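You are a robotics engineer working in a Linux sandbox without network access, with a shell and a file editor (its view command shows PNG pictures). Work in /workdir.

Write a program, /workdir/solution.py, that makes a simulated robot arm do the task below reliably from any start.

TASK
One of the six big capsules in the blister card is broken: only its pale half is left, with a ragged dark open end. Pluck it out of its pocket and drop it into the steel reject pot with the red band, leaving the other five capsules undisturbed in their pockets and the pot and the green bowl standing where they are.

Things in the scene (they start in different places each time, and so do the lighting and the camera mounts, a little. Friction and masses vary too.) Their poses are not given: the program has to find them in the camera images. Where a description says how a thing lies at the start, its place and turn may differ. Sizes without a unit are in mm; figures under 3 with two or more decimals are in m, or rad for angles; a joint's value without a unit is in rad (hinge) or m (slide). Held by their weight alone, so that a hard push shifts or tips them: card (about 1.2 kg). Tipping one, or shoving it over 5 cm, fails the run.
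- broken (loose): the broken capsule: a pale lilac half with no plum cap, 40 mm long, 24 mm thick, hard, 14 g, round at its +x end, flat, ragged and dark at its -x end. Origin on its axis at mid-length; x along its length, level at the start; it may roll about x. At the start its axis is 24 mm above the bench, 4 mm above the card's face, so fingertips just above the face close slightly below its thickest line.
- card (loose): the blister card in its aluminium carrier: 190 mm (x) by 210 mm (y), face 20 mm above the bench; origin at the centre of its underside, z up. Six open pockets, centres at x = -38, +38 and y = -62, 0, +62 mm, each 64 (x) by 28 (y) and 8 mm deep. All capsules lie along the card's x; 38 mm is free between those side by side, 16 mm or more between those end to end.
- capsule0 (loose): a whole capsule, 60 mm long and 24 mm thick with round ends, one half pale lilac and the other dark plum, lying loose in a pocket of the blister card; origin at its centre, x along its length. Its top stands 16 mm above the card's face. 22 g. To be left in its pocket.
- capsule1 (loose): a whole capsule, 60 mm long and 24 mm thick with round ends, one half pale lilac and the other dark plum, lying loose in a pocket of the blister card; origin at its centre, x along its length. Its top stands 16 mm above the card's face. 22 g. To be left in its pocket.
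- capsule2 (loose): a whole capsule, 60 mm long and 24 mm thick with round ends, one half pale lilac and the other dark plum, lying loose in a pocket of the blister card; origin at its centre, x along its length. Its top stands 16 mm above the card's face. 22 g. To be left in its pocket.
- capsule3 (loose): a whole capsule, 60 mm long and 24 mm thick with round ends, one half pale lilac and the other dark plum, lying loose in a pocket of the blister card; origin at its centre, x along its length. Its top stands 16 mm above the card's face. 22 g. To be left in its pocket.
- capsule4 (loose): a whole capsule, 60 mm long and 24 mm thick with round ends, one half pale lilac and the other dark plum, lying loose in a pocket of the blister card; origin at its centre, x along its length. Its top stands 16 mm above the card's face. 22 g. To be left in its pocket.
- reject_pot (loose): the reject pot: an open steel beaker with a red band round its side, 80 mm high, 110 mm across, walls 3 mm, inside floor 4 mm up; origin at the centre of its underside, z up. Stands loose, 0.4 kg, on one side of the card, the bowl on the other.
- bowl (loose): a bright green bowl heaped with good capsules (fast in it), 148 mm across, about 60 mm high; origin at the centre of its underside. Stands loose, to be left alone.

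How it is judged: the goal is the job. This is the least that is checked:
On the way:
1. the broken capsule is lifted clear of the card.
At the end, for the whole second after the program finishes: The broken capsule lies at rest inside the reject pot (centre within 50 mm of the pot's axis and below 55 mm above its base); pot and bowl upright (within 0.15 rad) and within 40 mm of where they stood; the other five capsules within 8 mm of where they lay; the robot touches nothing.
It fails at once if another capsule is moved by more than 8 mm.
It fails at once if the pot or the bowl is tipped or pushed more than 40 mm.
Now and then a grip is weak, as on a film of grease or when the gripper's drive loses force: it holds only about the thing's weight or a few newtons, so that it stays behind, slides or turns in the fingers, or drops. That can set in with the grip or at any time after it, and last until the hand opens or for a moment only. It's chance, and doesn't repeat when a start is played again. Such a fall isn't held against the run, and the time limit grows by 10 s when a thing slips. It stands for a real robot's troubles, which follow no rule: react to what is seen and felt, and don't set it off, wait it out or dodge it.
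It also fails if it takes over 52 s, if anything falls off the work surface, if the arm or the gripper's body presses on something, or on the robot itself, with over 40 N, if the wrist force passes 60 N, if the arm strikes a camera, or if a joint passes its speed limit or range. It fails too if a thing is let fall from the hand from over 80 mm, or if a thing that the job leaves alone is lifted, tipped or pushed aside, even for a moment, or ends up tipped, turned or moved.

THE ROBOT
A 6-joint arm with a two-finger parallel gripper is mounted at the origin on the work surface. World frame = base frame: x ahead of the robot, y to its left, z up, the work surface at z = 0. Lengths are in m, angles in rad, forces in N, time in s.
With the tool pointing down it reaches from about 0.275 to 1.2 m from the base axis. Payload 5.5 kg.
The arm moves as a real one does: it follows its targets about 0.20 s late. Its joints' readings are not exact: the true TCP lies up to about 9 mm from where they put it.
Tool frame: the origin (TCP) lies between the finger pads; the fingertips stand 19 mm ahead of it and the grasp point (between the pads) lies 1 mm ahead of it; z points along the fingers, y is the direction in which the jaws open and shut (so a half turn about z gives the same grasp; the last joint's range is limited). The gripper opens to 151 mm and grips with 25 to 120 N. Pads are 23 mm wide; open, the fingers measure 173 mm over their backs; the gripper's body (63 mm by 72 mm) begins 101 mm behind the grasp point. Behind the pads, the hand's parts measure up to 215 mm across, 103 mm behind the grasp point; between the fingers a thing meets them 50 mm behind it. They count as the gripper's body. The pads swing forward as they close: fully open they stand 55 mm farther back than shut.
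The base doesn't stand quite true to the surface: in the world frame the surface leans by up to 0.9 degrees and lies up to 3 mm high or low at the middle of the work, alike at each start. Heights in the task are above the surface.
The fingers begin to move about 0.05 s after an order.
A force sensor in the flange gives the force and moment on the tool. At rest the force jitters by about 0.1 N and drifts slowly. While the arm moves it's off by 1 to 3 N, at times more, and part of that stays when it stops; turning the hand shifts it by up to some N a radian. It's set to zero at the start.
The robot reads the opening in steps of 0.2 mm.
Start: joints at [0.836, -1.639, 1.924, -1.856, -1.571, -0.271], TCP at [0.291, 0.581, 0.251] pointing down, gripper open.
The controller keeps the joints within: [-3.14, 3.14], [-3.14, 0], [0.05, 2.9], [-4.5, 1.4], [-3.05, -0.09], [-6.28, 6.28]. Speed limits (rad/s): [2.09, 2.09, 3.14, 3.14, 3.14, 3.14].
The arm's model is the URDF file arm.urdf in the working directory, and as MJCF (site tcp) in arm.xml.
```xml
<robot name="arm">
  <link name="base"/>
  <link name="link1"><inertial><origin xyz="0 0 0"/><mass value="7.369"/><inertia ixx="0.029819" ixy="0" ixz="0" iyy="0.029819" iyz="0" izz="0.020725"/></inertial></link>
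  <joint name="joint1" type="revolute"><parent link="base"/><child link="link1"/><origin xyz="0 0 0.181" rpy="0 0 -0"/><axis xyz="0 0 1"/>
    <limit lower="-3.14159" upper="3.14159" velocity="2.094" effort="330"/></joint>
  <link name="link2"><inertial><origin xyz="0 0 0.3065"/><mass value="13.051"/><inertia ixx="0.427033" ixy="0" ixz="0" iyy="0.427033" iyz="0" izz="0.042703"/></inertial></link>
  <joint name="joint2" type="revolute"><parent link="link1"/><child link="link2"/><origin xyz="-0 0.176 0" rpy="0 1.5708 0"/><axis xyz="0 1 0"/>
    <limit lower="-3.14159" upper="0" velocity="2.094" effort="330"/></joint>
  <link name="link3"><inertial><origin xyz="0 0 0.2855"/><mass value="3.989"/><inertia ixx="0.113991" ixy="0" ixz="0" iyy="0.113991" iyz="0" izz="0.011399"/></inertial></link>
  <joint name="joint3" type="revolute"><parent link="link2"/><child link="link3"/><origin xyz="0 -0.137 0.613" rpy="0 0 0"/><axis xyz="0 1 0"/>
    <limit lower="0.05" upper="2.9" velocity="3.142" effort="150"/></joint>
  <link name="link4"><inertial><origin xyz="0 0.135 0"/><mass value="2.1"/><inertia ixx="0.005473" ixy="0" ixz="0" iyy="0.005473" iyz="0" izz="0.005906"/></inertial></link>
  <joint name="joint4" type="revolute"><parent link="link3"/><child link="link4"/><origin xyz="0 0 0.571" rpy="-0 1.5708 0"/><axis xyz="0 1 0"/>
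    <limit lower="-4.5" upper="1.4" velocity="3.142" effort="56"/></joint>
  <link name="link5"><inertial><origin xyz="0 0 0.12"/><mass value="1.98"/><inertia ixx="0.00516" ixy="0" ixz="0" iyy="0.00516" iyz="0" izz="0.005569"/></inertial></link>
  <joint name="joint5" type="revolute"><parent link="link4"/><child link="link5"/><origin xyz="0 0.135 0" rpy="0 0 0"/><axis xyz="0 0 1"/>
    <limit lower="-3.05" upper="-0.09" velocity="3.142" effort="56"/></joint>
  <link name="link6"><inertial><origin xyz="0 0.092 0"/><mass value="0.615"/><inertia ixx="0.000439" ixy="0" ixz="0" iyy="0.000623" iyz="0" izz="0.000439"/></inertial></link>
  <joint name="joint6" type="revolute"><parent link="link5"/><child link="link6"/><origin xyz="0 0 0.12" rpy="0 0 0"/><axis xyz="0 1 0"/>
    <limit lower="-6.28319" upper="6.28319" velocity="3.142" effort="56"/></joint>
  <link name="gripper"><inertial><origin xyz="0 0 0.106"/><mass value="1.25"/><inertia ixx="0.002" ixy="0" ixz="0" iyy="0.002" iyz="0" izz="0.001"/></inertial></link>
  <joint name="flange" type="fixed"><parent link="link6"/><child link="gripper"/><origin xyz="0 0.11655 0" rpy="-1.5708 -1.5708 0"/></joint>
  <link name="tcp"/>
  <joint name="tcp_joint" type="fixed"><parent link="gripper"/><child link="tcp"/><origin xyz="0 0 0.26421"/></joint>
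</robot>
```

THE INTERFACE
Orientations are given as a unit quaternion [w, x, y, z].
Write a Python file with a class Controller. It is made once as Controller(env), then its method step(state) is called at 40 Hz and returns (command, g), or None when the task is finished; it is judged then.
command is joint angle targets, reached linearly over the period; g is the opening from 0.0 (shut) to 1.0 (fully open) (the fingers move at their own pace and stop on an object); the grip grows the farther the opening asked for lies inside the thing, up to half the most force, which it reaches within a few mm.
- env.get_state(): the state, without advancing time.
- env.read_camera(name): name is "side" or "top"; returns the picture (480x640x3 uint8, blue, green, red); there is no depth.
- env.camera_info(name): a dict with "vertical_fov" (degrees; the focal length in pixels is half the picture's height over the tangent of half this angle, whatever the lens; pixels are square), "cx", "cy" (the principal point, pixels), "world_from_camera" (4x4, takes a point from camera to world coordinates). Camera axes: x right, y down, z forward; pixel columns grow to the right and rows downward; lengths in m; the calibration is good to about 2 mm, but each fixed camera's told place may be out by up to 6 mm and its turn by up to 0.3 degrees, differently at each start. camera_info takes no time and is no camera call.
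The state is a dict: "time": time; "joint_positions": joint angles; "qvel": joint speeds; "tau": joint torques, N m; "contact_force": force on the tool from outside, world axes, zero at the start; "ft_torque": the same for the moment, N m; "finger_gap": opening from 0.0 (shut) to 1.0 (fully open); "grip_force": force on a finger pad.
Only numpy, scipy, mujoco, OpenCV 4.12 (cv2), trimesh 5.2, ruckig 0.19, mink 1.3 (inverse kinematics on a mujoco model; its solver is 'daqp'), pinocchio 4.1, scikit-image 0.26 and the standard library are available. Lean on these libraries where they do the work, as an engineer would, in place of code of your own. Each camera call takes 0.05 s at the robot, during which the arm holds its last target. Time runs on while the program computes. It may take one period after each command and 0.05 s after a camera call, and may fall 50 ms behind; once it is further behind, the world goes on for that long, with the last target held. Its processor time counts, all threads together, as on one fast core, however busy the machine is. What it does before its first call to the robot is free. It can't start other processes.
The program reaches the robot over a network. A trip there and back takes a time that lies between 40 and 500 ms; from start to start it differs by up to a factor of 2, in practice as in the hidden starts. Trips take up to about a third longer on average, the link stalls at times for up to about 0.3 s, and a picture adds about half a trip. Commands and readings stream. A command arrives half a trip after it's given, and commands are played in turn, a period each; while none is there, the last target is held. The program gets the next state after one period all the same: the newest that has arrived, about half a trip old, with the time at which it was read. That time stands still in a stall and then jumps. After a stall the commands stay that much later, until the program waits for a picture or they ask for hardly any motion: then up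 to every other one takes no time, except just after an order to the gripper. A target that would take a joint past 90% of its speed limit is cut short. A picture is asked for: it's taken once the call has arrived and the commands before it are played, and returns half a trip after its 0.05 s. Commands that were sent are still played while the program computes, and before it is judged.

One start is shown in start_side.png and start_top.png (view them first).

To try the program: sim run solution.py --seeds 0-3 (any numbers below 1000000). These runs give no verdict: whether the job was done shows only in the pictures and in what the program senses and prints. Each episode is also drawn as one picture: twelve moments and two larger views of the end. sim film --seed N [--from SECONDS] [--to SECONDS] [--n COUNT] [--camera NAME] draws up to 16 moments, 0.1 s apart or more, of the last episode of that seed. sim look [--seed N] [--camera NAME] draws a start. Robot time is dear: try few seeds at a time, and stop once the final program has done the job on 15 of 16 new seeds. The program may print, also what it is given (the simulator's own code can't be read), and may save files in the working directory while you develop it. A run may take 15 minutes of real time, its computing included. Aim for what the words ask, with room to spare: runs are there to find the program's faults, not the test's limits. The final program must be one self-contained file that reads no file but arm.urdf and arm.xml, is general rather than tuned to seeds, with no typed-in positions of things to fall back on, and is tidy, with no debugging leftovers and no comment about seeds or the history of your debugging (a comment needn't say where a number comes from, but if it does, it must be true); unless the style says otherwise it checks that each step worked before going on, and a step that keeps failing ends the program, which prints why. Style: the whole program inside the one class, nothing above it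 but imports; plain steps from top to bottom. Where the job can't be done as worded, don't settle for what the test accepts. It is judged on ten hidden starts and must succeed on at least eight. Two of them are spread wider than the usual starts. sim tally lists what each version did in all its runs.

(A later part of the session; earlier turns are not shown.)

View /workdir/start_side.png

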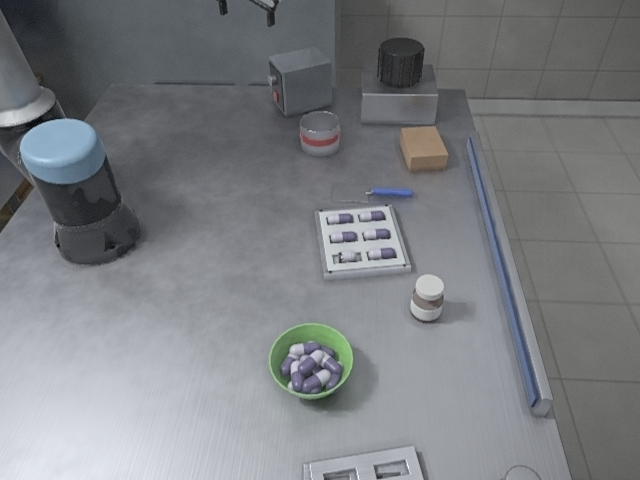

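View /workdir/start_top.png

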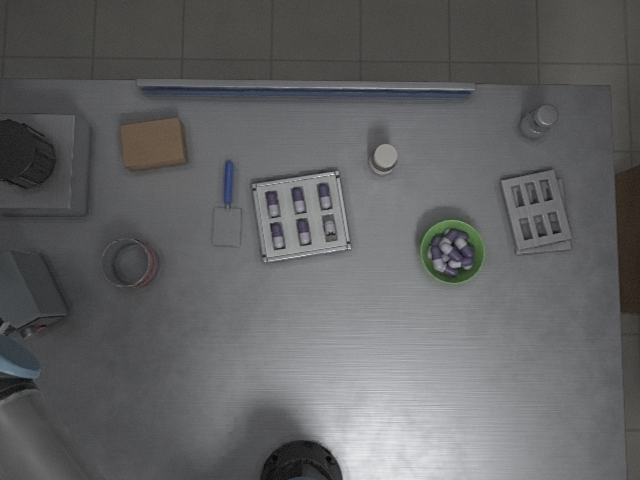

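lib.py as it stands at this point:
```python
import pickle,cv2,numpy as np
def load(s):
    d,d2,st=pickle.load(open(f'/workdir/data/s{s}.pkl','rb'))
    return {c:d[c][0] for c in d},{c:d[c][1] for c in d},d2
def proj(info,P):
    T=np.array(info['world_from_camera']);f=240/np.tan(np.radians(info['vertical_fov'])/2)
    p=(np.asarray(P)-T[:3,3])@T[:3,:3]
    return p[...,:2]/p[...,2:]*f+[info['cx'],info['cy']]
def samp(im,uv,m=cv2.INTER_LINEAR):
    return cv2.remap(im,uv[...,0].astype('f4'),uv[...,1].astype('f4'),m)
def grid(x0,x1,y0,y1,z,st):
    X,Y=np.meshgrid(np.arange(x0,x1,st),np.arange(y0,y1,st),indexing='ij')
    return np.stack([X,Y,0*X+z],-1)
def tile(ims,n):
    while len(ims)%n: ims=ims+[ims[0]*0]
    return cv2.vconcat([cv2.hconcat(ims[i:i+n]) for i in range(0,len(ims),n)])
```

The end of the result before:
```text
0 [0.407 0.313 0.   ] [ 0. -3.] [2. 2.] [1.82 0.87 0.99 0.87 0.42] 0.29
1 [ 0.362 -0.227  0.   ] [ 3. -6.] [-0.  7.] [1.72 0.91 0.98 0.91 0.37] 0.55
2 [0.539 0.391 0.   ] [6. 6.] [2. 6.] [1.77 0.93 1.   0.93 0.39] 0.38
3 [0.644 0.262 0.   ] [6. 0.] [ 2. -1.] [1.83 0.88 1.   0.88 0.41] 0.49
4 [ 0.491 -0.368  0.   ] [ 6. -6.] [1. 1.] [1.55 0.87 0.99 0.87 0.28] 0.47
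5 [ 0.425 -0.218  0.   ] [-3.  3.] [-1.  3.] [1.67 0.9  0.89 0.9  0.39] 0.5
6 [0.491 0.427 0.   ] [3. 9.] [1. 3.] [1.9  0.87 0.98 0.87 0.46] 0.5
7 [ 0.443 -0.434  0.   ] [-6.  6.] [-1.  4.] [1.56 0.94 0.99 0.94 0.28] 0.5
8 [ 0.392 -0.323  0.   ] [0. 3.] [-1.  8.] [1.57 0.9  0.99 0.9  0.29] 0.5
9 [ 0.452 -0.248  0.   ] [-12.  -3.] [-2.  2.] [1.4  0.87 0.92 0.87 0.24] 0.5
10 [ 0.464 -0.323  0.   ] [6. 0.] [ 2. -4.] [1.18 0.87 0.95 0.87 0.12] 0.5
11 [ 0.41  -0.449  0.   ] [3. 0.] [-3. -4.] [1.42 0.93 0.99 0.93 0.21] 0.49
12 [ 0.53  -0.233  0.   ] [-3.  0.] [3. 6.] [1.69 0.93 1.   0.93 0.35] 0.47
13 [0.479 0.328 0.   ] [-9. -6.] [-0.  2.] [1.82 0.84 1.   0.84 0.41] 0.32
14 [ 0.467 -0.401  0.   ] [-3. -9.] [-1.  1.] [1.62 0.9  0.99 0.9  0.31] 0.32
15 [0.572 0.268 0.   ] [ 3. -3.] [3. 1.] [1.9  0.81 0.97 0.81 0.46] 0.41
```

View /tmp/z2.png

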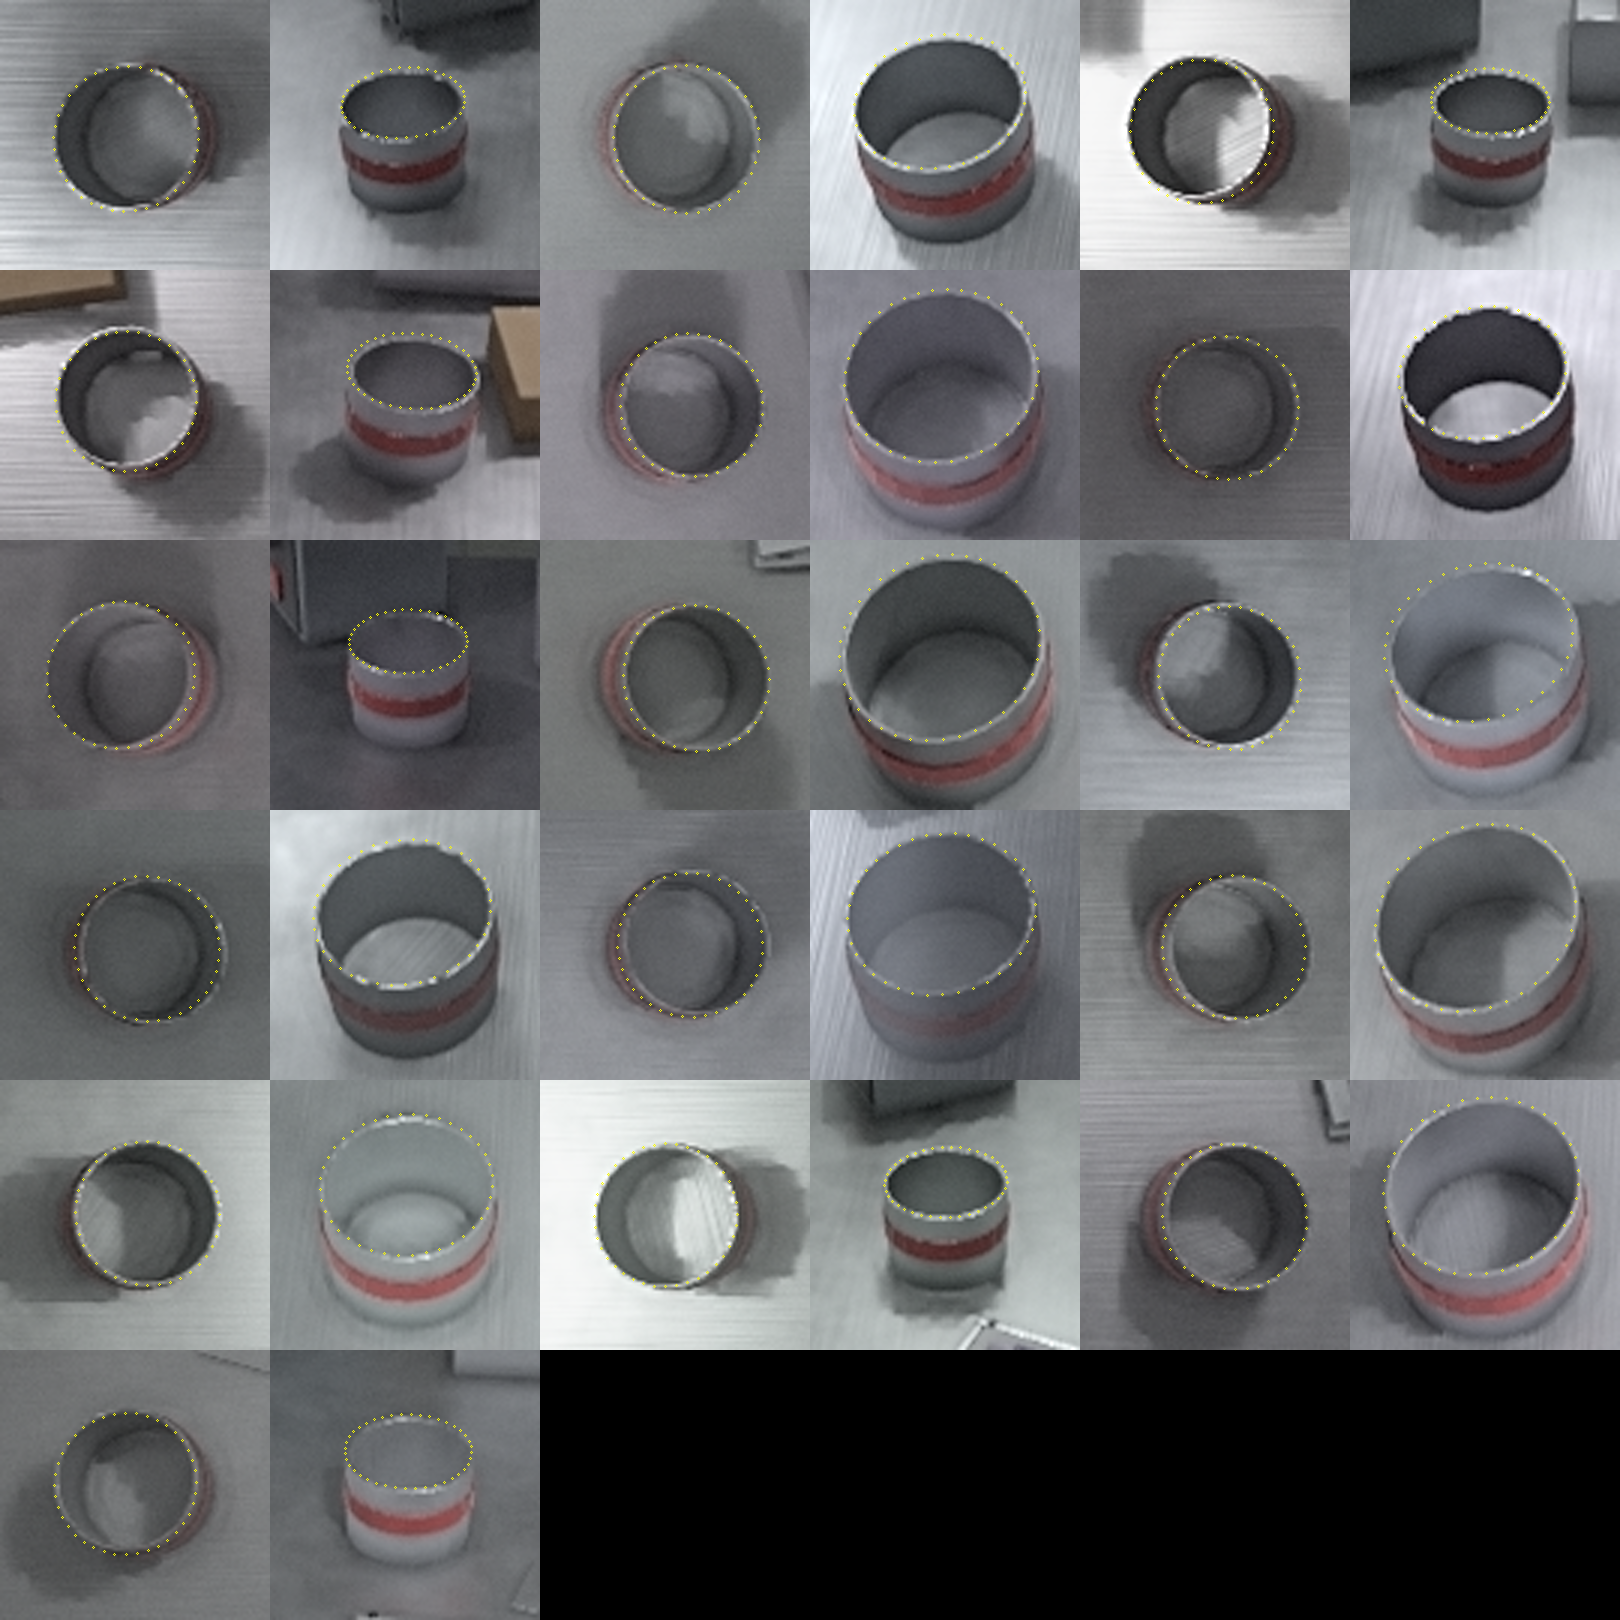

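```bash
cd /workdir; cat > solution.py <<'E'
import cv2
import mink
import mujoco
import numpy as np
import ruckig
from scipy.optimize import least_squares


class Controller:
    """Takes the broken capsule from the blister card to the reject pot.

    run() lists the steps. Steps that move the robot are generators which yield once a period.
    Things are placed as the side camera sees them. That camera also sees the hand, so the hand's
    offset from its joint readings is measured in the same frame and the errors cancel.
    A pose of the hand is (x, y, z, yaw), fingers down. Lengths are in m.
    """

    PERIOD = 0.025
    ATTEMPTS = 4
    FULL_GAP = 0.151
    SQUEEZE_GAP = 0.008
    EMPTY_GAP = 0.015
    RADIUS = 0.012
    FACE = 0.020
    POCKET_AXIS = 0.024
    POCKETS = np.array([(x, y, 0.0) for x in (-0.038, 0.038) for y in (-0.062, 0.0, 0.062)])
    CARD_HALF = np.array([0.095, 0.105])
    POT_RADIUS = 0.055
    POT_HEIGHT = 0.080
    TRAVEL_Z = 0.200
    CARRY_Z = 0.150
    HOVER_Z = 0.078
    RELEASE_Z = 0.062

    def __init__(self, env):
        self.env = env
        self.model = mujoco.MjModel.from_xml_path("arm.xml")
        self.data = mujoco.MjData(self.model)
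        self.arm = mink.Configuration(self.model)
        self.tcp_task = mink.FrameTask("tcp", "site", position_cost=1.0, orientation_cost=1.0)
        self.cameras = {name: env.camera_info(name) for name in ("top", "side")}
        self.gap = self.FULL_GAP
        self.steps = self.run()

    def step(self, state):
        self.state = state
        try:
            next(self.steps)
        except StopIteration:
            return None
        except RuntimeError as reason:
            print(f"Stopped: {reason}.")
            return None
        return self.joint_targets(), self.gap / self.FULL_GAP

    # ---------------------------------------------------------------- the job

    def run(self):
        self.arm.update(self.state["joint_positions"])
        self.pose = self.measured_pose()
        lookout = self.pose.copy()

        self.scene = self.take_pictures()
        self.find_card()
        self.find_pot()
        self.offset = 0.5 * self.top_to_side
        centre, yaw = self.pocket_centres[self.broken] + [0, 0, self.POCKET_AXIS], self.card["side"][2]

        for _ in range(self.ATTEMPTS):
            grasp = self.choose_grasp(centre, yaw)
            trouble = yield from self.transfer(grasp)
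            if trouble:
                print(f"At {self.state['time']:.1f} s: {trouble}.")
            yield from self.withdraw(lookout)
            centre, yaw = self.find_broken(released=not trouble)
            if np.linalg.norm((centre - self.pot)[:2]) < self.POT_RADIUS:
                print("Done: the broken capsule is in the reject pot.")
                return
        raise RuntimeError(f"the capsule is not in the pot after {self.ATTEMPTS} attempts")

    def transfer(self, grasp):
        """One attempt to bring the capsule to the pot. Returns what went wrong, or None."""
        point, yaw, width, opening, support = grasp
        yaw += np.pi * np.round((self.pose[3] - yaw) / np.pi)

        # Hover over the capsule and see where the hand really is.
        self.gap = opening
        yield from self.move(self.pose_over(point, self.TRAVEL_Z, yaw))
        yield from self.move(self.pose_over(point, self.HOVER_Z, yaw), pace=0.7)
        yield from self.settle()
        sight = self.find_hand()
        if sight is None:
            return "the hand could not be made out in the side picture"
        self.update_offset(sight, [0.006, 0.006, 0.004])
        yield from self.move(self.pose_over(point, self.HOVER_Z - 0.006, yaw), pace=0.5)

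        # Touch down beside the capsule: the height settles what the picture left open.
        touch_z = support + self.tip_length(opening)
        felt_z = yield from self.feel_down(touch_z - self.offset[2])
        if felt_z is None or abs(touch_z - felt_z) > 0.013:
            return "the fingertips did not land on the surface beside the capsule"
        self.offset[2] = touch_z - felt_z
        self.update_offset(sight, [1.0, 1.0, 1e-4])
        grip_z = support + self.tip_length(width) + 0.0012
        self.pose[2] = grip_z - self.offset[2]
        yield from self.wait(0.3)
        yield from self.move(self.pose_over(point, grip_z, yaw), pace=0.3)
        yield from self.settle()

        # Grip.
        yield from self.close_centred(width)
        if not self.holding() or self.state["grip_force"] < 15.0:
            self.gap = opening
            yield from self.wait(0.7)
            yield from self.close_centred(width)
        if not self.holding():
            return "the fingers closed on nothing"

        # Lift and carry.
        yield from self.move(self.pose_over(point, self.HOVER_Z, yaw), pace=0.2)
        yield from self.wait(0.3)
        if not self.holding():
            return "the capsule stayed behind"
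        yield from self.move(self.pose_over(point, self.CARRY_Z, yaw), pace=0.4)
        if not self.holding():
            return "the capsule slipped while being lifted"
        yield from self.move(self.pose_over(self.pot, self.CARRY_Z, yaw), pace=0.4)
        if not self.holding():
            return "the capsule slipped on the way"

        # Lower it into the pot and let go.
        if not (yield from self.lower_into_pot(yaw)):
            raise RuntimeError("the hand met something on its way into the pot")
        held = self.holding()
        self.gap = self.measured_gap() + 0.012 if held else self.gap
        yield from self.wait(0.7)
        return None if held else "the capsule slipped over the pot"

    def withdraw(self, lookout):
        """Rise and go back to where the arm hides nothing from the cameras."""
        yield from self.move([*self.pose[:2], self.TRAVEL_Z, self.pose[3]], pace=0.8)
        self.gap = self.FULL_GAP
        yield from self.move(lookout)
        yield from self.settle()

    def choose_grasp(self, centre, yaw):
        """The grasp (point, yaw, width, opening, support height) that leaves the fingers most room."""
        support = self.FACE if self.card_distance(centre) < 0 else 0.0
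        axis = self.turn(yaw)[:, 0]
        across = [(centre + along * axis, yaw, 0.024, opening)
                  for along in (-0.003, 0.004, -0.010) for opening in (0.050, 0.040)]
        lengthwise = [(centre, yaw + np.pi / 2, 0.040, opening) for opening in (0.062, 0.052)]
        grasps = [(*grasp, support) for grasp in across + lengthwise]
        rooms = [min(self.finger_room(*grasp), 0.006) for grasp in grasps]
        if max(rooms) < 0.0:
            raise RuntimeError("there is no room for the fingers round the capsule")
        return grasps[int(np.argmax(rooms))]

    def finger_room(self, point, yaw, width, opening, support):
        """Least distance from the lowered hand to the whole capsules, the pot and the card's edge."""
        def outline(half_width, inner, outer):
            corners = [(x, side * y, 0) for x in np.linspace(-half_width, half_width, 5)
                       for y in np.linspace(inner, outer, 5) for side in (-1, 1)]
            return point + np.array(corners) @ self.turn(yaw).T

        pads = outline(0.0115, opening / 2, opening / 2 + 0.011)
        links = outline(0.022, 0.0, opening / 2 + 0.032)
        room = np.linalg.norm((links - self.pot)[:, :2], axis=1).min() - self.POT_RADIUS
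        for pocket in np.delete(self.pocket_centres, self.broken, axis=0):
            x, y, _ = np.abs((pads - pocket) @ self.turn(self.card["side"][2])).T
            room = min(room, np.hypot(np.maximum(x - 0.018, 0), y).min() - self.RADIUS)
        return room if support > 0 else min(room, self.card_distance(pads).min())

    def card_distance(self, points):
        """Distance outside the card's outline, negative inside it."""
        x, y, yaw = self.card["side"]
        local = (points - np.array([x, y, 0])) @ self.turn(yaw)
        return (np.abs(local[..., :2]) - self.CARD_HALF).max(axis=-1)

    # ---------------------------------------------------------------- moving and feeling

    def move(self, goal, pace=1.0):
        """A smooth move, planned in polar coordinates about the base."""
        def polar(pose):
            return [np.hypot(pose[0], pose[1]), np.arctan2(pose[1], pose[0]), pose[2], pose[3]]

        plan = ruckig.InputParameter(4)
        plan.current_position, plan.target_position = polar(self.pose), polar(goal)
        plan.max_velocity = pace * np.array([0.4, 1.1, 0.3, 1.2])
        plan.max_acceleration = pace * np.array([1.2, 2.5, 1.2, 3.0])
        plan.max_jerk = pace * np.array([8.0, 15.0, 8.0, 20.0])
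        plan.synchronization = ruckig.Synchronization.Phase
        path = ruckig.Trajectory(4)
        ruckig.Ruckig(4).calculate(plan, path)
        for t in np.arange(self.PERIOD, path.duration + self.PERIOD, self.PERIOD):
            reach, bearing, z, yaw = path.at_time(min(t, path.duration))[0]
            self.pose = np.array([reach * np.cos(bearing), reach * np.sin(bearing), z, yaw])
            yield

    def wait(self, seconds):
        """Hold the targets until the robot's own clock has advanced this far."""
        end = self.state["time"] + seconds
        while self.state["time"] < end:
            yield

    def settle(self):
        for _ in range(120):
            if np.linalg.norm((self.measured_pose() - self.pose)[:3]) < 0.0004:
                return
            yield
        raise RuntimeError("the arm does not reach its target")

    def feel_down(self, expected_z):
        """Descend ever more slowly until the fingertips touch. Returns the height read then, or None."""
        forces = []
        while self.pose[2] > expected_z - 0.016:
            z = self.measured_pose()[2]
            forces.append(self.state["contact_force"][2])
            if self.state["grip_force"] > 1.0 or forces[-1] - np.median(forces[-30:]) > 4.0:
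                self.pose[2] = z + 0.002
                return z
            speed = max(0.6 * (self.pose[2] - expected_z), 0.004)
            if z - self.pose[2] < 0.5 * speed:
                self.pose[2] -= speed * self.PERIOD
            yield
        return None

    def close_centred(self, width):
        """Close slowly; if one finger meets the capsule first, give way to it. Then squeeze."""
        jaw = self.turn(self.pose[3])[:, 1]
        rest = self.state["ft_torque"].copy()
        for _ in range(200):
            # A sideways push on the fingertips shows more cleanly in the moment than in the force.
            push = np.cross([0, 0, 1], self.state["ft_torque"] - rest) @ jaw / 0.3
            if self.state["grip_force"] > 5.0 or self.gap < width - 0.004:
                break
            if abs(push) > 0.7:
                self.pose[:3] += np.sign(push) * 0.004 * self.PERIOD * jaw
            else:
                self.gap -= (0.030 if self.gap > width + 0.012 else 0.010) * self.PERIOD
            yield
        self.gap = self.SQUEEZE_GAP
        yield from self.wait(0.6)

    def lower_into_pot(self, yaw):
        """Returns whether the hand got down without meeting anything."""
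        yield from self.move(self.pose_over(self.pot, self.POT_HEIGHT + 0.040, yaw), pace=0.4)
        yield from self.settle()
        rest = self.state["contact_force"].copy()
        for _ in self.move(self.pose_over(self.pot, self.RELEASE_Z, yaw), pace=0.15):
            if np.linalg.norm(self.state["contact_force"] - rest) > 8.0:
                self.pose = self.measured_pose()
                yield from self.move(self.pose + [0, 0, 0.03, 0])
                return False
            yield
        yield from self.settle()
        return True

    def holding(self):
        return self.measured_gap() > self.EMPTY_GAP

    def measured_gap(self):
        return self.state["finger_gap"] * self.FULL_GAP

    def measured_pose(self):
        self.data.qpos[:] = self.state["joint_positions"]
        mujoco.mj_kinematics(self.model, self.data)
        tcp = self.data.site("tcp")
        return np.array([*tcp.xpos, np.arctan2(tcp.xmat[3], tcp.xmat[0])])

    def pose_over(self, point, z, yaw):
        return np.array([*(np.array([point[0], point[1], z]) - self.offset), yaw])

    def joint_targets(self):
        rotation = mink.SO3.from_matrix(self.turn(self.pose[3]) @ np.diag([1.0, -1.0, -1.0]))
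        self.tcp_task.set_target(mink.SE3.from_rotation_and_translation(rotation, self.pose[:3]))
        for _ in range(2):
            self.arm.integrate_inplace(mink.solve_ik(self.arm, [self.tcp_task], 1.0, "daqp", 1e-9), 1.0)
        return self.arm.q

    @staticmethod
    def tip_length(gap):
        """How far the fingertips stand ahead of the TCP; they swing on 80 mm links."""
        return 0.019 - 0.080 + np.sqrt(0.080 ** 2 - (gap / 2) ** 2)

    # ---------------------------------------------------------------- finding the card

    def find_card(self):
        """Find the pattern of five plum caps, then fit the card's model to each picture."""
        cell, margin = 0.003, 30
        plane = self.bench_grid(cell) + [0, 0, 0.03]
        blue, _, red = np.moveaxis(self.sample("top", self.tint(self.scene["top"]), plane), 2, 0)
        plum = cv2.GaussianBlur(np.minimum(blue, 3 * red + 0.03), (0, 0), 1.7)
        green = cv2.GaussianBlur(-np.maximum(blue, red), (0, 0), 2.0) > 0.15
        bowl = cv2.dilate(green.astype(np.uint8), cv2.getStructuringElement(cv2.MORPH_ELLIPSE, (21, 21)))
        plum = np.sqrt(cv2.morphologyEx(plum, cv2.MORPH_TOPHAT, np.ones((13, 13)))) * (bowl == 0)

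        rows, columns = plum.shape
        matches = []
        for yaw in np.arange(-np.pi / 2, np.pi / 2, 0.05):
            shifts = np.round(self.POCKETS @ self.turn(yaw).T / cell).astype(int)
            caps = np.stack([plum[margin + i:rows - margin + i, margin + j:columns - margin + j]
                             for i, j, _ in shifts])
            score = caps.sum(axis=0) - caps.min(axis=0)
            i, j = self.peak(score)
            matches.append((score[i, j], plane[i + margin, j + margin], yaw, caps[:, i, j]))
        _, middle, yaw, caps = max(matches, key=lambda match: match[0])
        weakest, next_weakest = np.sort(caps)[:2]
        if weakest > 0.85 * next_weakest:
            raise RuntimeError("no card with exactly one capless capsule is in sight")

        # The caps may point either way along the card; keep the way that explains the picture better.
        ways = []
        for heading, broken in ((yaw, caps.argmin()), (yaw + np.pi, 5 - caps.argmin())):
            pose = np.array([*(middle - self.turn(heading) @ [0.014, 0, 0])[:2], heading])
            pixels, rays = self.card_pixels("top", pose)
            layers = self.card_layers("top", rays, pose, broken)
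            ways.append((np.std(self.misfit(layers, self.scene["top"][pixels])), pose, broken))
        _, pose, self.broken = min(ways, key=lambda way: way[0])

        self.card, self.bare_scene = {}, {}
        for name in ("top", "side", "side"):
            pose = self.card[name] = self.fit_card(name, pose)
        self.top_to_side = np.array([*(self.card["side"] - self.card["top"])[:2], 0.0])
        if np.linalg.norm(self.top_to_side) > 0.03:
            raise RuntimeError("the cameras disagree about where the card is")
        self.pocket_centres = np.array([*pose[:2], 0.0]) + self.POCKETS @ self.turn(pose[2]).T

    def fit_card(self, name, pose):
        """Refine the card's pose, and keep a copy of the picture with the broken capsule painted out."""
        pixels, rays = self.card_pixels(name, pose)
        seen = self.scene[name][pixels]
        fit = least_squares(lambda p: self.misfit(self.card_layers(name, rays, p, self.broken), seen),
                            pose, x_scale=[0.001, 0.001, 0.02], xtol=1e-4, ftol=1e-4, max_nfev=15)
        if np.mean(fit.fun ** 2) > 0.6 * seen.var(axis=0).mean():
            raise RuntimeError(f"the card's model does not match the {name} picture")

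        layers = self.card_layers(name, rays, fit.x, self.broken)
        emptied = self.card_layers(name, rays, fit.x, self.broken, emptied=True)
        colours = np.linalg.lstsq(layers, seen, rcond=None)[0]
        covered = np.abs(layers - emptied).max(axis=1, keepdims=True) > 0.02
        self.bare_scene[name] = self.scene[name].copy()
        self.bare_scene[name][pixels] = np.where(covered, emptied @ colours, seen)
        return fit.x

    def card_pixels(self, name, pose):
        """The pixels that show the pockets and the face between them, and their rays."""
        corners = np.array([(-1, -1, 0), (-1, 1, 0), (1, 1, 0), (1, -1, 0)]) * [0.078, 0.088, 0]
        return self.pixels_within(name, corners @ self.turn(pose[2]).T + [*pose[:2], self.FACE])

    def card_layers(self, name, rays, pose, broken, emptied=False):
        """How much of each ray's colour comes from each kind of surface on the card."""
        eye = (self.eye(name) - [*pose[:2], 0]) @ self.turn(pose[2])
        rays = rays @ self.turn(pose[2])
        on_face = eye + rays * (self.FACE - eye[2]) / rays[:, 2:]
        nearest = np.linalg.norm(on_face[:, None] - self.POCKETS, axis=2).argmin(axis=1)
        centres, is_broken = self.POCKETS[nearest] + [0, 0, self.POCKET_AXIS], nearest == broken
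        pocket = self.inside((np.abs(on_face - centres)[:, :2] - [0.032, 0.014]).max(axis=1))
        pale, plum, ragged, upward = self.capsule_layers(eye - centres, rays, is_broken)
        if emptied:
            pale, ragged = pale * ~is_broken, ragged * ~is_broken
        bare = 1 - pale - plum - ragged
        return np.column_stack([bare * (1 - pocket), bare * pocket * is_broken, bare * pocket * ~is_broken,
                                pale, plum, ragged, pale * upward, plum * upward])

    def capsule_layers(self, eye, rays, is_broken):
        """For rays in a capsule's frame: the pale, plum and ragged shares, and the surface's upward slope."""
        sideways = eye - rays * np.sum(eye * rays, axis=1, keepdims=True)
        axis = [1.0, 0, 0] - rays * rays[:, :1]
        along = np.sum(sideways * axis, axis=1) / np.sum(axis * axis, axis=1)
        along = np.clip(along, np.where(is_broken, -0.04, -0.018), np.where(is_broken, 0.008, 0.018))
        miss = sideways - axis * along[:, None]
        distance = np.linalg.norm(miss, axis=1)
        depth = rays * np.sqrt(np.maximum(self.RADIUS ** 2 - distance ** 2, 0))[:, None]
        entry, leaving = along + (miss - depth)[:, 0], along + (miss + depth)[:, 0]
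        cover = self.inside(distance - self.RADIUS)
        cover = cover * np.where(is_broken, self.inside(-0.020 - np.maximum(entry, leaving)), 1)
        plum = cover * self.inside(-entry) * ~is_broken
        ragged = cover * self.inside(entry + 0.015) * is_broken
        return cover - plum - ragged, plum, ragged, (miss - depth)[:, 2] / np.maximum(distance, self.RADIUS)

    # ---------------------------------------------------------------- finding the pot

    def find_pot(self):
        """The pot is where the top picture has a rim and the side picture a red band."""
        cell = 0.003
        plane = self.bench_grid(cell)

        def on_ring(image, angle, radius):
            shift = np.array([[1, 0, -radius * np.sin(angle) / cell], [0, 1, -radius * np.cos(angle) / cell]])
            return cv2.warpAffine(image, shift, image.shape[::-1])

        blue, _, red = np.moveaxis(self.tint(self.scene["side"]), 2, 0)
        redness = np.sqrt(np.maximum(red - 1.5 * np.abs(blue), 0) + 0.01)
        stripe = sum(weight * self.sample("side", redness, plane + [0, 0, z])
                     for z, weight in ((0.014, -0.5), (0.036, 0.5), (0.048, 0.5), (0.070, -0.5)))
        to_camera = self.eye("side") - plane.mean(axis=(0, 1))
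        facing = np.arctan2(to_camera[1], to_camera[0]) + np.linspace(-1.1, 1.1, 9)
        arc = np.array([on_ring(stripe, angle, self.POT_RADIUS) for angle in facing])
        band = arc.mean(axis=0) - 0.5 * arc.std(axis=0)

        grey = np.log(self.scene["top"].mean(axis=2) + 8)
        dx, dy = np.gradient(self.sample("top", grey, plane + [0, 0, self.POT_HEIGHT]))
        rim = 0
        for angle in np.arange(32) * np.pi / 16:
            cos, sin = float(np.cos(angle)), float(np.sin(angle))
            edge = np.abs(dx * cos + dy * sin) - np.abs(dy * cos - dx * sin)
            rim += np.tanh(np.maximum(on_ring(edge, angle, 0.052), on_ring(edge, angle, 0.055)) / 0.04) / 32

        best = self.peak(rim + 3 * cv2.dilate(band, np.ones((13, 13))))
        best_band = self.peak(np.where(np.linalg.norm(plane - plane[best], axis=2) < 0.03, band, -1))
        if rim[best] < 0.6 or band[best_band] < 0.04:
            raise RuntimeError("the reject pot is not in sight")
        self.pot = 0.7 * (plane[best] + self.top_to_side) + 0.3 * plane[best_band]

    # ---------------------------------------------------------------- finding the hand

    def find_hand(self):
        """Slide a drawing of the hand over the side picture.

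        Returns the hand's offset across the line of sight and that line's direction, or None.
        """
        picture = self.take_picture("side")
        pose, eye = self.measured_pose(), self.eye("side")
        tcp = pose[:3] + self.offset
        distance = np.linalg.norm(tcp - eye)
        ray = (tcp - eye) / distance
        right = np.cross(ray, [0, 0, 1])
        right /= np.linalg.norm(right)
        axes = np.array([right, np.cross(ray, right)])
        cell, slide, half, above, below = 0.0007, 36, 100, 200, 70

        drawing = np.zeros((above + below, 2 * half), np.uint8)
        parts = [(tcp - eye + corners @ self.turn(pose[3]).T, shade) for corners, shade in self.hand_parts()]
        for corners, shade in sorted(parts, key=lambda part: -np.linalg.norm(part[0].mean(axis=0))):
            outline = corners @ axes.T * distance / (corners @ ray)[:, None] / cell + [half, above]
            cv2.fillConvexPoly(drawing, cv2.convexHull(np.round(outline * 16).astype(np.int32)), shade, shift=4)

        steps = np.meshgrid(np.arange(-half - slide, half + slide), np.arange(-above - slide, below + slide))
        plane = tcp + cell * np.stack(steps, axis=2) @ axes
        now, before = (np.sqrt(self.sample("side", image.mean(axis=2), plane) + 1)
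                       for image in (picture, self.scene["side"]))
        before *= np.median(now / before)

        def total(image, mask):
            return cv2.matchTemplate(image, mask.astype(np.float32), cv2.TM_CCORR)

        # Round the hand the picture should be unchanged, and within each part of one shade.
        cost = total((now - before) ** 2, drawing == 0) + total(now ** 2, drawing > 0)
        for shade in np.unique(drawing)[1:]:
            cost -= total(now, drawing == shade) ** 2 / np.sum(drawing == shade)
        row, column = self.peak(-cost)
        shift = np.array([column, row]) - slide
        if np.abs(shift).max() == slide or cost[row, column] > 0.75 * np.median(cost):
            return None
        return self.offset + cell * shift @ axes, ray

    def hand_parts(self):
        """The hand as convex parts about the TCP, z up, each with a shade number. Listed in mm."""
        inner, tip = 500 * self.measured_gap(), -1000 * self.tip_length(self.measured_gap())

        def bar(start, end, radius):
            return [(y + radius * np.cos(a), z + radius * np.sin(a))
                    for y, z in (start, end) for a in np.arange(8) * np.pi / 4]

        def box(half, low, high):
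            return [(y, z) for y in (-half, half) for z in (low, high)]

        prisms = [((-6, 6), box(17, 96, 111), 5), ((-17, 17), box(33, 111, 152), 7),
                  ((-18, 18), box(34, 152, 220), 9)]
        for jaw in (-1, 1):
            pad = [(jaw * (inner + y), tip + z) for y in (0, 11) for z in (0, 38)]
            knuckle = [(jaw * (inner + y), tip + z) for y, z in ((11, 33), (26, 57), (17, 62), (3, 42))]
            strut = bar((jaw * (inner + 13), tip + 42), (jaw * 13, 103), 4)
            plate = bar((jaw * (inner + 24), tip + 65), (jaw * 24, 126), 8)
            prisms += [((-11.5, 11.5), pad, 2 + jaw), ((-7, 7), knuckle, 3 + jaw),
                       ((-14, -10), strut, 5), ((10, 14), strut, 5),
                       ((-22, -18.5), plate, 6), ((18.5, 22), plate, 8)]
        return [(np.array([(x, y, z) for x in ends for y, z in profile]) / 1000, shade)
                for ends, profile, shade in prisms]

    def update_offset(self, sight, doubt):
        """Take the point on the line of sight nearest the present offset, given the doubt on each axis."""
        seen, ray = sight
        weighted = ray / np.square(doubt)
        self.offset = seen + ray * ((self.offset - seen) @ weighted) / (ray @ weighted)

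    # ---------------------------------------------------------------- finding the broken capsule again

    def find_broken(self, released):
        self.last = self.take_pictures()
        return self.pot, 0.0

    # ---------------------------------------------------------------- pictures and geometry

    def take_picture(self, name):
        return cv2.GaussianBlur(self.env.read_camera(name).astype(np.float32), (0, 0), 0.6)

    def take_pictures(self):
        return {name: self.take_picture(name) for name in self.cameras}

    def lens(self, name):
        info = self.cameras[name]
        focal = 240 / np.tan(np.radians(info["vertical_fov"]) / 2)
        return np.asarray(info["world_from_camera"])[:3, :3], focal, np.array([info["cx"], info["cy"]])

    def eye(self, name):
        return np.asarray(self.cameras[name]["world_from_camera"])[:3, 3]

    def project(self, name, points):
        rotation, focal, centre = self.lens(name)
        local = (points - self.eye(name)) @ rotation
        return (focal * local[..., :2] / local[..., 2:] + centre).astype(np.float32)

    def sample(self, name, image, points):
        """The image's values where a grid of world points falls."""
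        return cv2.remap(image, self.project(name, points), None, cv2.INTER_LINEAR,
                         borderMode=cv2.BORDER_REPLICATE)

    def pixels_within(self, name, corners):
        """The pixels inside the outline of some world points, and their unit rays."""
        mask = np.zeros((480, 640), np.uint8)
        cv2.fillConvexPoly(mask, cv2.convexHull(np.round(self.project(name, corners)).astype(np.int32)), 1)
        rows, columns = np.nonzero(mask)
        rotation, focal, centre = self.lens(name)
        rays = np.column_stack([columns - centre[0], rows - centre[1], np.full(len(rows), focal)]) @ rotation.T
        return (rows, columns), rays / np.linalg.norm(rays, axis=1, keepdims=True)

    @staticmethod
    def bench_grid(cell):
        """Points over the part of the bench that is searched."""
        x, y = np.meshgrid(np.arange(0.15, 1.0, cell), np.arange(-0.65, 0.65, cell), indexing="ij")
        return np.stack([x, y, np.zeros_like(x)], axis=2)

    @staticmethod
    def tint(picture):
        """Log of each colour over green, with the light's own tint taken out."""
        ratios = np.log((picture + 8) / (picture[..., 1:2] + 8))
        return ratios - np.median(ratios[::4, ::4], axis=(0, 1))

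    @staticmethod
    def misfit(layers, seen):
        """What is left of the pixels once each layer has its best colour."""
        return (layers @ np.linalg.lstsq(layers, seen, rcond=None)[0] - seen).ravel()

    @staticmethod
    def inside(distance):
        """One inside an outline and zero outside it, blurred as the pictures are."""
        return 0.5 - 0.5 * np.tanh(distance / 0.0015)

    @staticmethod
    def peak(values):
        return np.unravel_index(np.argmax(values), values.shape)

    @staticmethod
    def turn(yaw):
        return np.array([[np.cos(yaw), -np.sin(yaw), 0], [np.sin(yaw), np.cos(yaw), 0], [0, 0, 1]])
E
cat > harness.txt <<'E'


import pickle, time
Base = Controller
class Controller(Base):
    def __init__(s, env):
        s.log=[]; s.pics=[]; s.notes=[]; super().__init__(env); np.set_printoptions(precision=1,suppress=True)
    def take_picture(s,name):
        p=super().take_picture(name); s.pics.append((name,p.astype('f2'),s.measured_pose(),s.measured_gap(),s.state['time'])); return p
    def update_offset(s,sight,doubt):
        super().update_offset(sight,doubt); print(f"t={s.state['time']:.1f} offset",s.offset*1e3,'t2s',s.top_to_side*1e3)
    def close_centred(s,w):
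        a=s.pose.copy(); yield from super().close_centred(w)
        print(f"t={s.state['time']:.1f} gave",(s.pose-a)[:2]*1e3,'gap %.1f force %.1f'%(s.measured_gap()*1e3,s.state['grip_force']))
    def tamper(s,r): return r
    def step(s,st):
        r=super().step(st)
        s.log.append(dict(st,cmd=s.pose.copy(),g=s.gap,tcp=s.measured_pose()))
        if r is None: pickle.dump((s.cameras,s.log,s.pics,s.notes),open(f'/workdir/data/r_{time.time_ns()}.pkl','wb'))
        return r and s.tamper(r)
E
cat > off.py <<'E'
from lib import *
import time,solution
class Env:
    def __init__(s,info,im): s.i=info;s.im=im
    def camera_info(s,n): return s.i[n]
    def read_camera(s,n): return s.im[n]
if __name__=='__main__':
  np.set_printoptions(precision=3,suppress=True)
  for s in range(16):
    info,im,_=load(s);c=solution.Controller(Env(info,im));t=time.process_time()
    c.scene=c.take_pictures();c.find_card();c.find_pot()
    g=c.choose_grasp(c.pocket_centres[c.broken]+[0,0,.024],c.card['side'][2])
    print(s,c.card['top'],(c.top_to_side*1e3).round(1),c.broken,c.pot,g[2:],round(c.finger_room(*g),4),round(time.process_time()-t,2))
E
OMP_NUM_THREADS=1 OPENBLAS_NUM_THREADS=1 python off.py
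```

```text
0 [ 0.628 -0.133 -0.633] [-2.4 -4.6  0. ] 5 [0.405 0.309 0.   ] (0.024, 0.05, 0.02) 0.014 5.25
1 [0.453 0.133 0.235] [  3.4 -12.7   0. ] 1 [ 0.365 -0.236  0.   ] (0.024, 0.05, 0.02) 0.014 3.37
2 [ 0.599 -0.05   0.055] [3.7 0.2 0. ] 3 [0.547 0.395 0.   ] (0.024, 0.05, 0.02) 0.014 2.4
3 [ 0.532 -0.107 -0.33 ] [4.5 0.8 0. ] 4 [0.65  0.263 0.   ] (0.024, 0.05, 0.02) 0.014 1.12
4 [ 0.559  0.079 -0.34 ] [ 5.1 -6.6  0. ] 0 [ 0.496 -0.374  0.   ] (0.024, 0.05, 0.02) 0.014 0.96
5 [0.63  0.006 0.148] [-1.5  0.2  0. ] 4 [ 0.422 -0.215  0.   ] (0.024, 0.05, 0.02) 0.014 0.93
6 [0.501 0.088 0.009] [2.4 5.8 0. ] 1 [0.495 0.434 0.   ] (0.024, 0.05, 0.02) 0.014 0.97
7 [ 0.563 -0.059 -0.47 ] [-4.7  2.3  0. ] 1 [ 0.439 -0.431  0.   ] (0.024, 0.05, 0.02) 0.014 1.01
8 [ 0.568 -0.006  0.188] [ 0.9 -5.5  0. ] 4 [ 0.396 -0.324  0.   ] (0.024, 0.05, 0.02) 0.014 0.97
9 [0.62  0.02  0.505] [-10.   -5.2   0. ] 4 [ 0.438 -0.253  0.   ] (0.024, 0.05, 0.02) 0.014 1.09
10 [ 0.434 -0.074  0.379] [3.7 4.  0. ] 4 [ 0.468 -0.32   0.   ] (0.024, 0.05, 0.02) 0.014 0.87
11 [ 0.493 -0.092 -0.311] [6.2 4.4 0. ] 0 [ 0.414 -0.448  0.   ] (0.024, 0.05, 0.02) 0.014 0.94
12 [0.449 0.166 0.369] [-5.4 -6.4  0. ] 5 [ 0.526 -0.238  0.   ] (0.024, 0.05, 0.02) 0.014 0.91
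13 [ 0.565  0.086 -0.374] [-8.7 -7.6  0. ] 3 [0.468 0.318 0.   ] (0.024, 0.05, 0.02) 0.014 0.95
14 [ 0.534 -0.12  -0.161] [ -1.6 -10.5   0. ] 3 [ 0.464 -0.411  0.   ] (0.024, 0.05, 0.02) 0.014 0.98
15 [ 0.626  0.018 -0.063] [ 0.3 -4.3  0. ] 5 [0.574 0.262 0.   ] (0.024, 0.05, 0.02) 0.014 1.95
```

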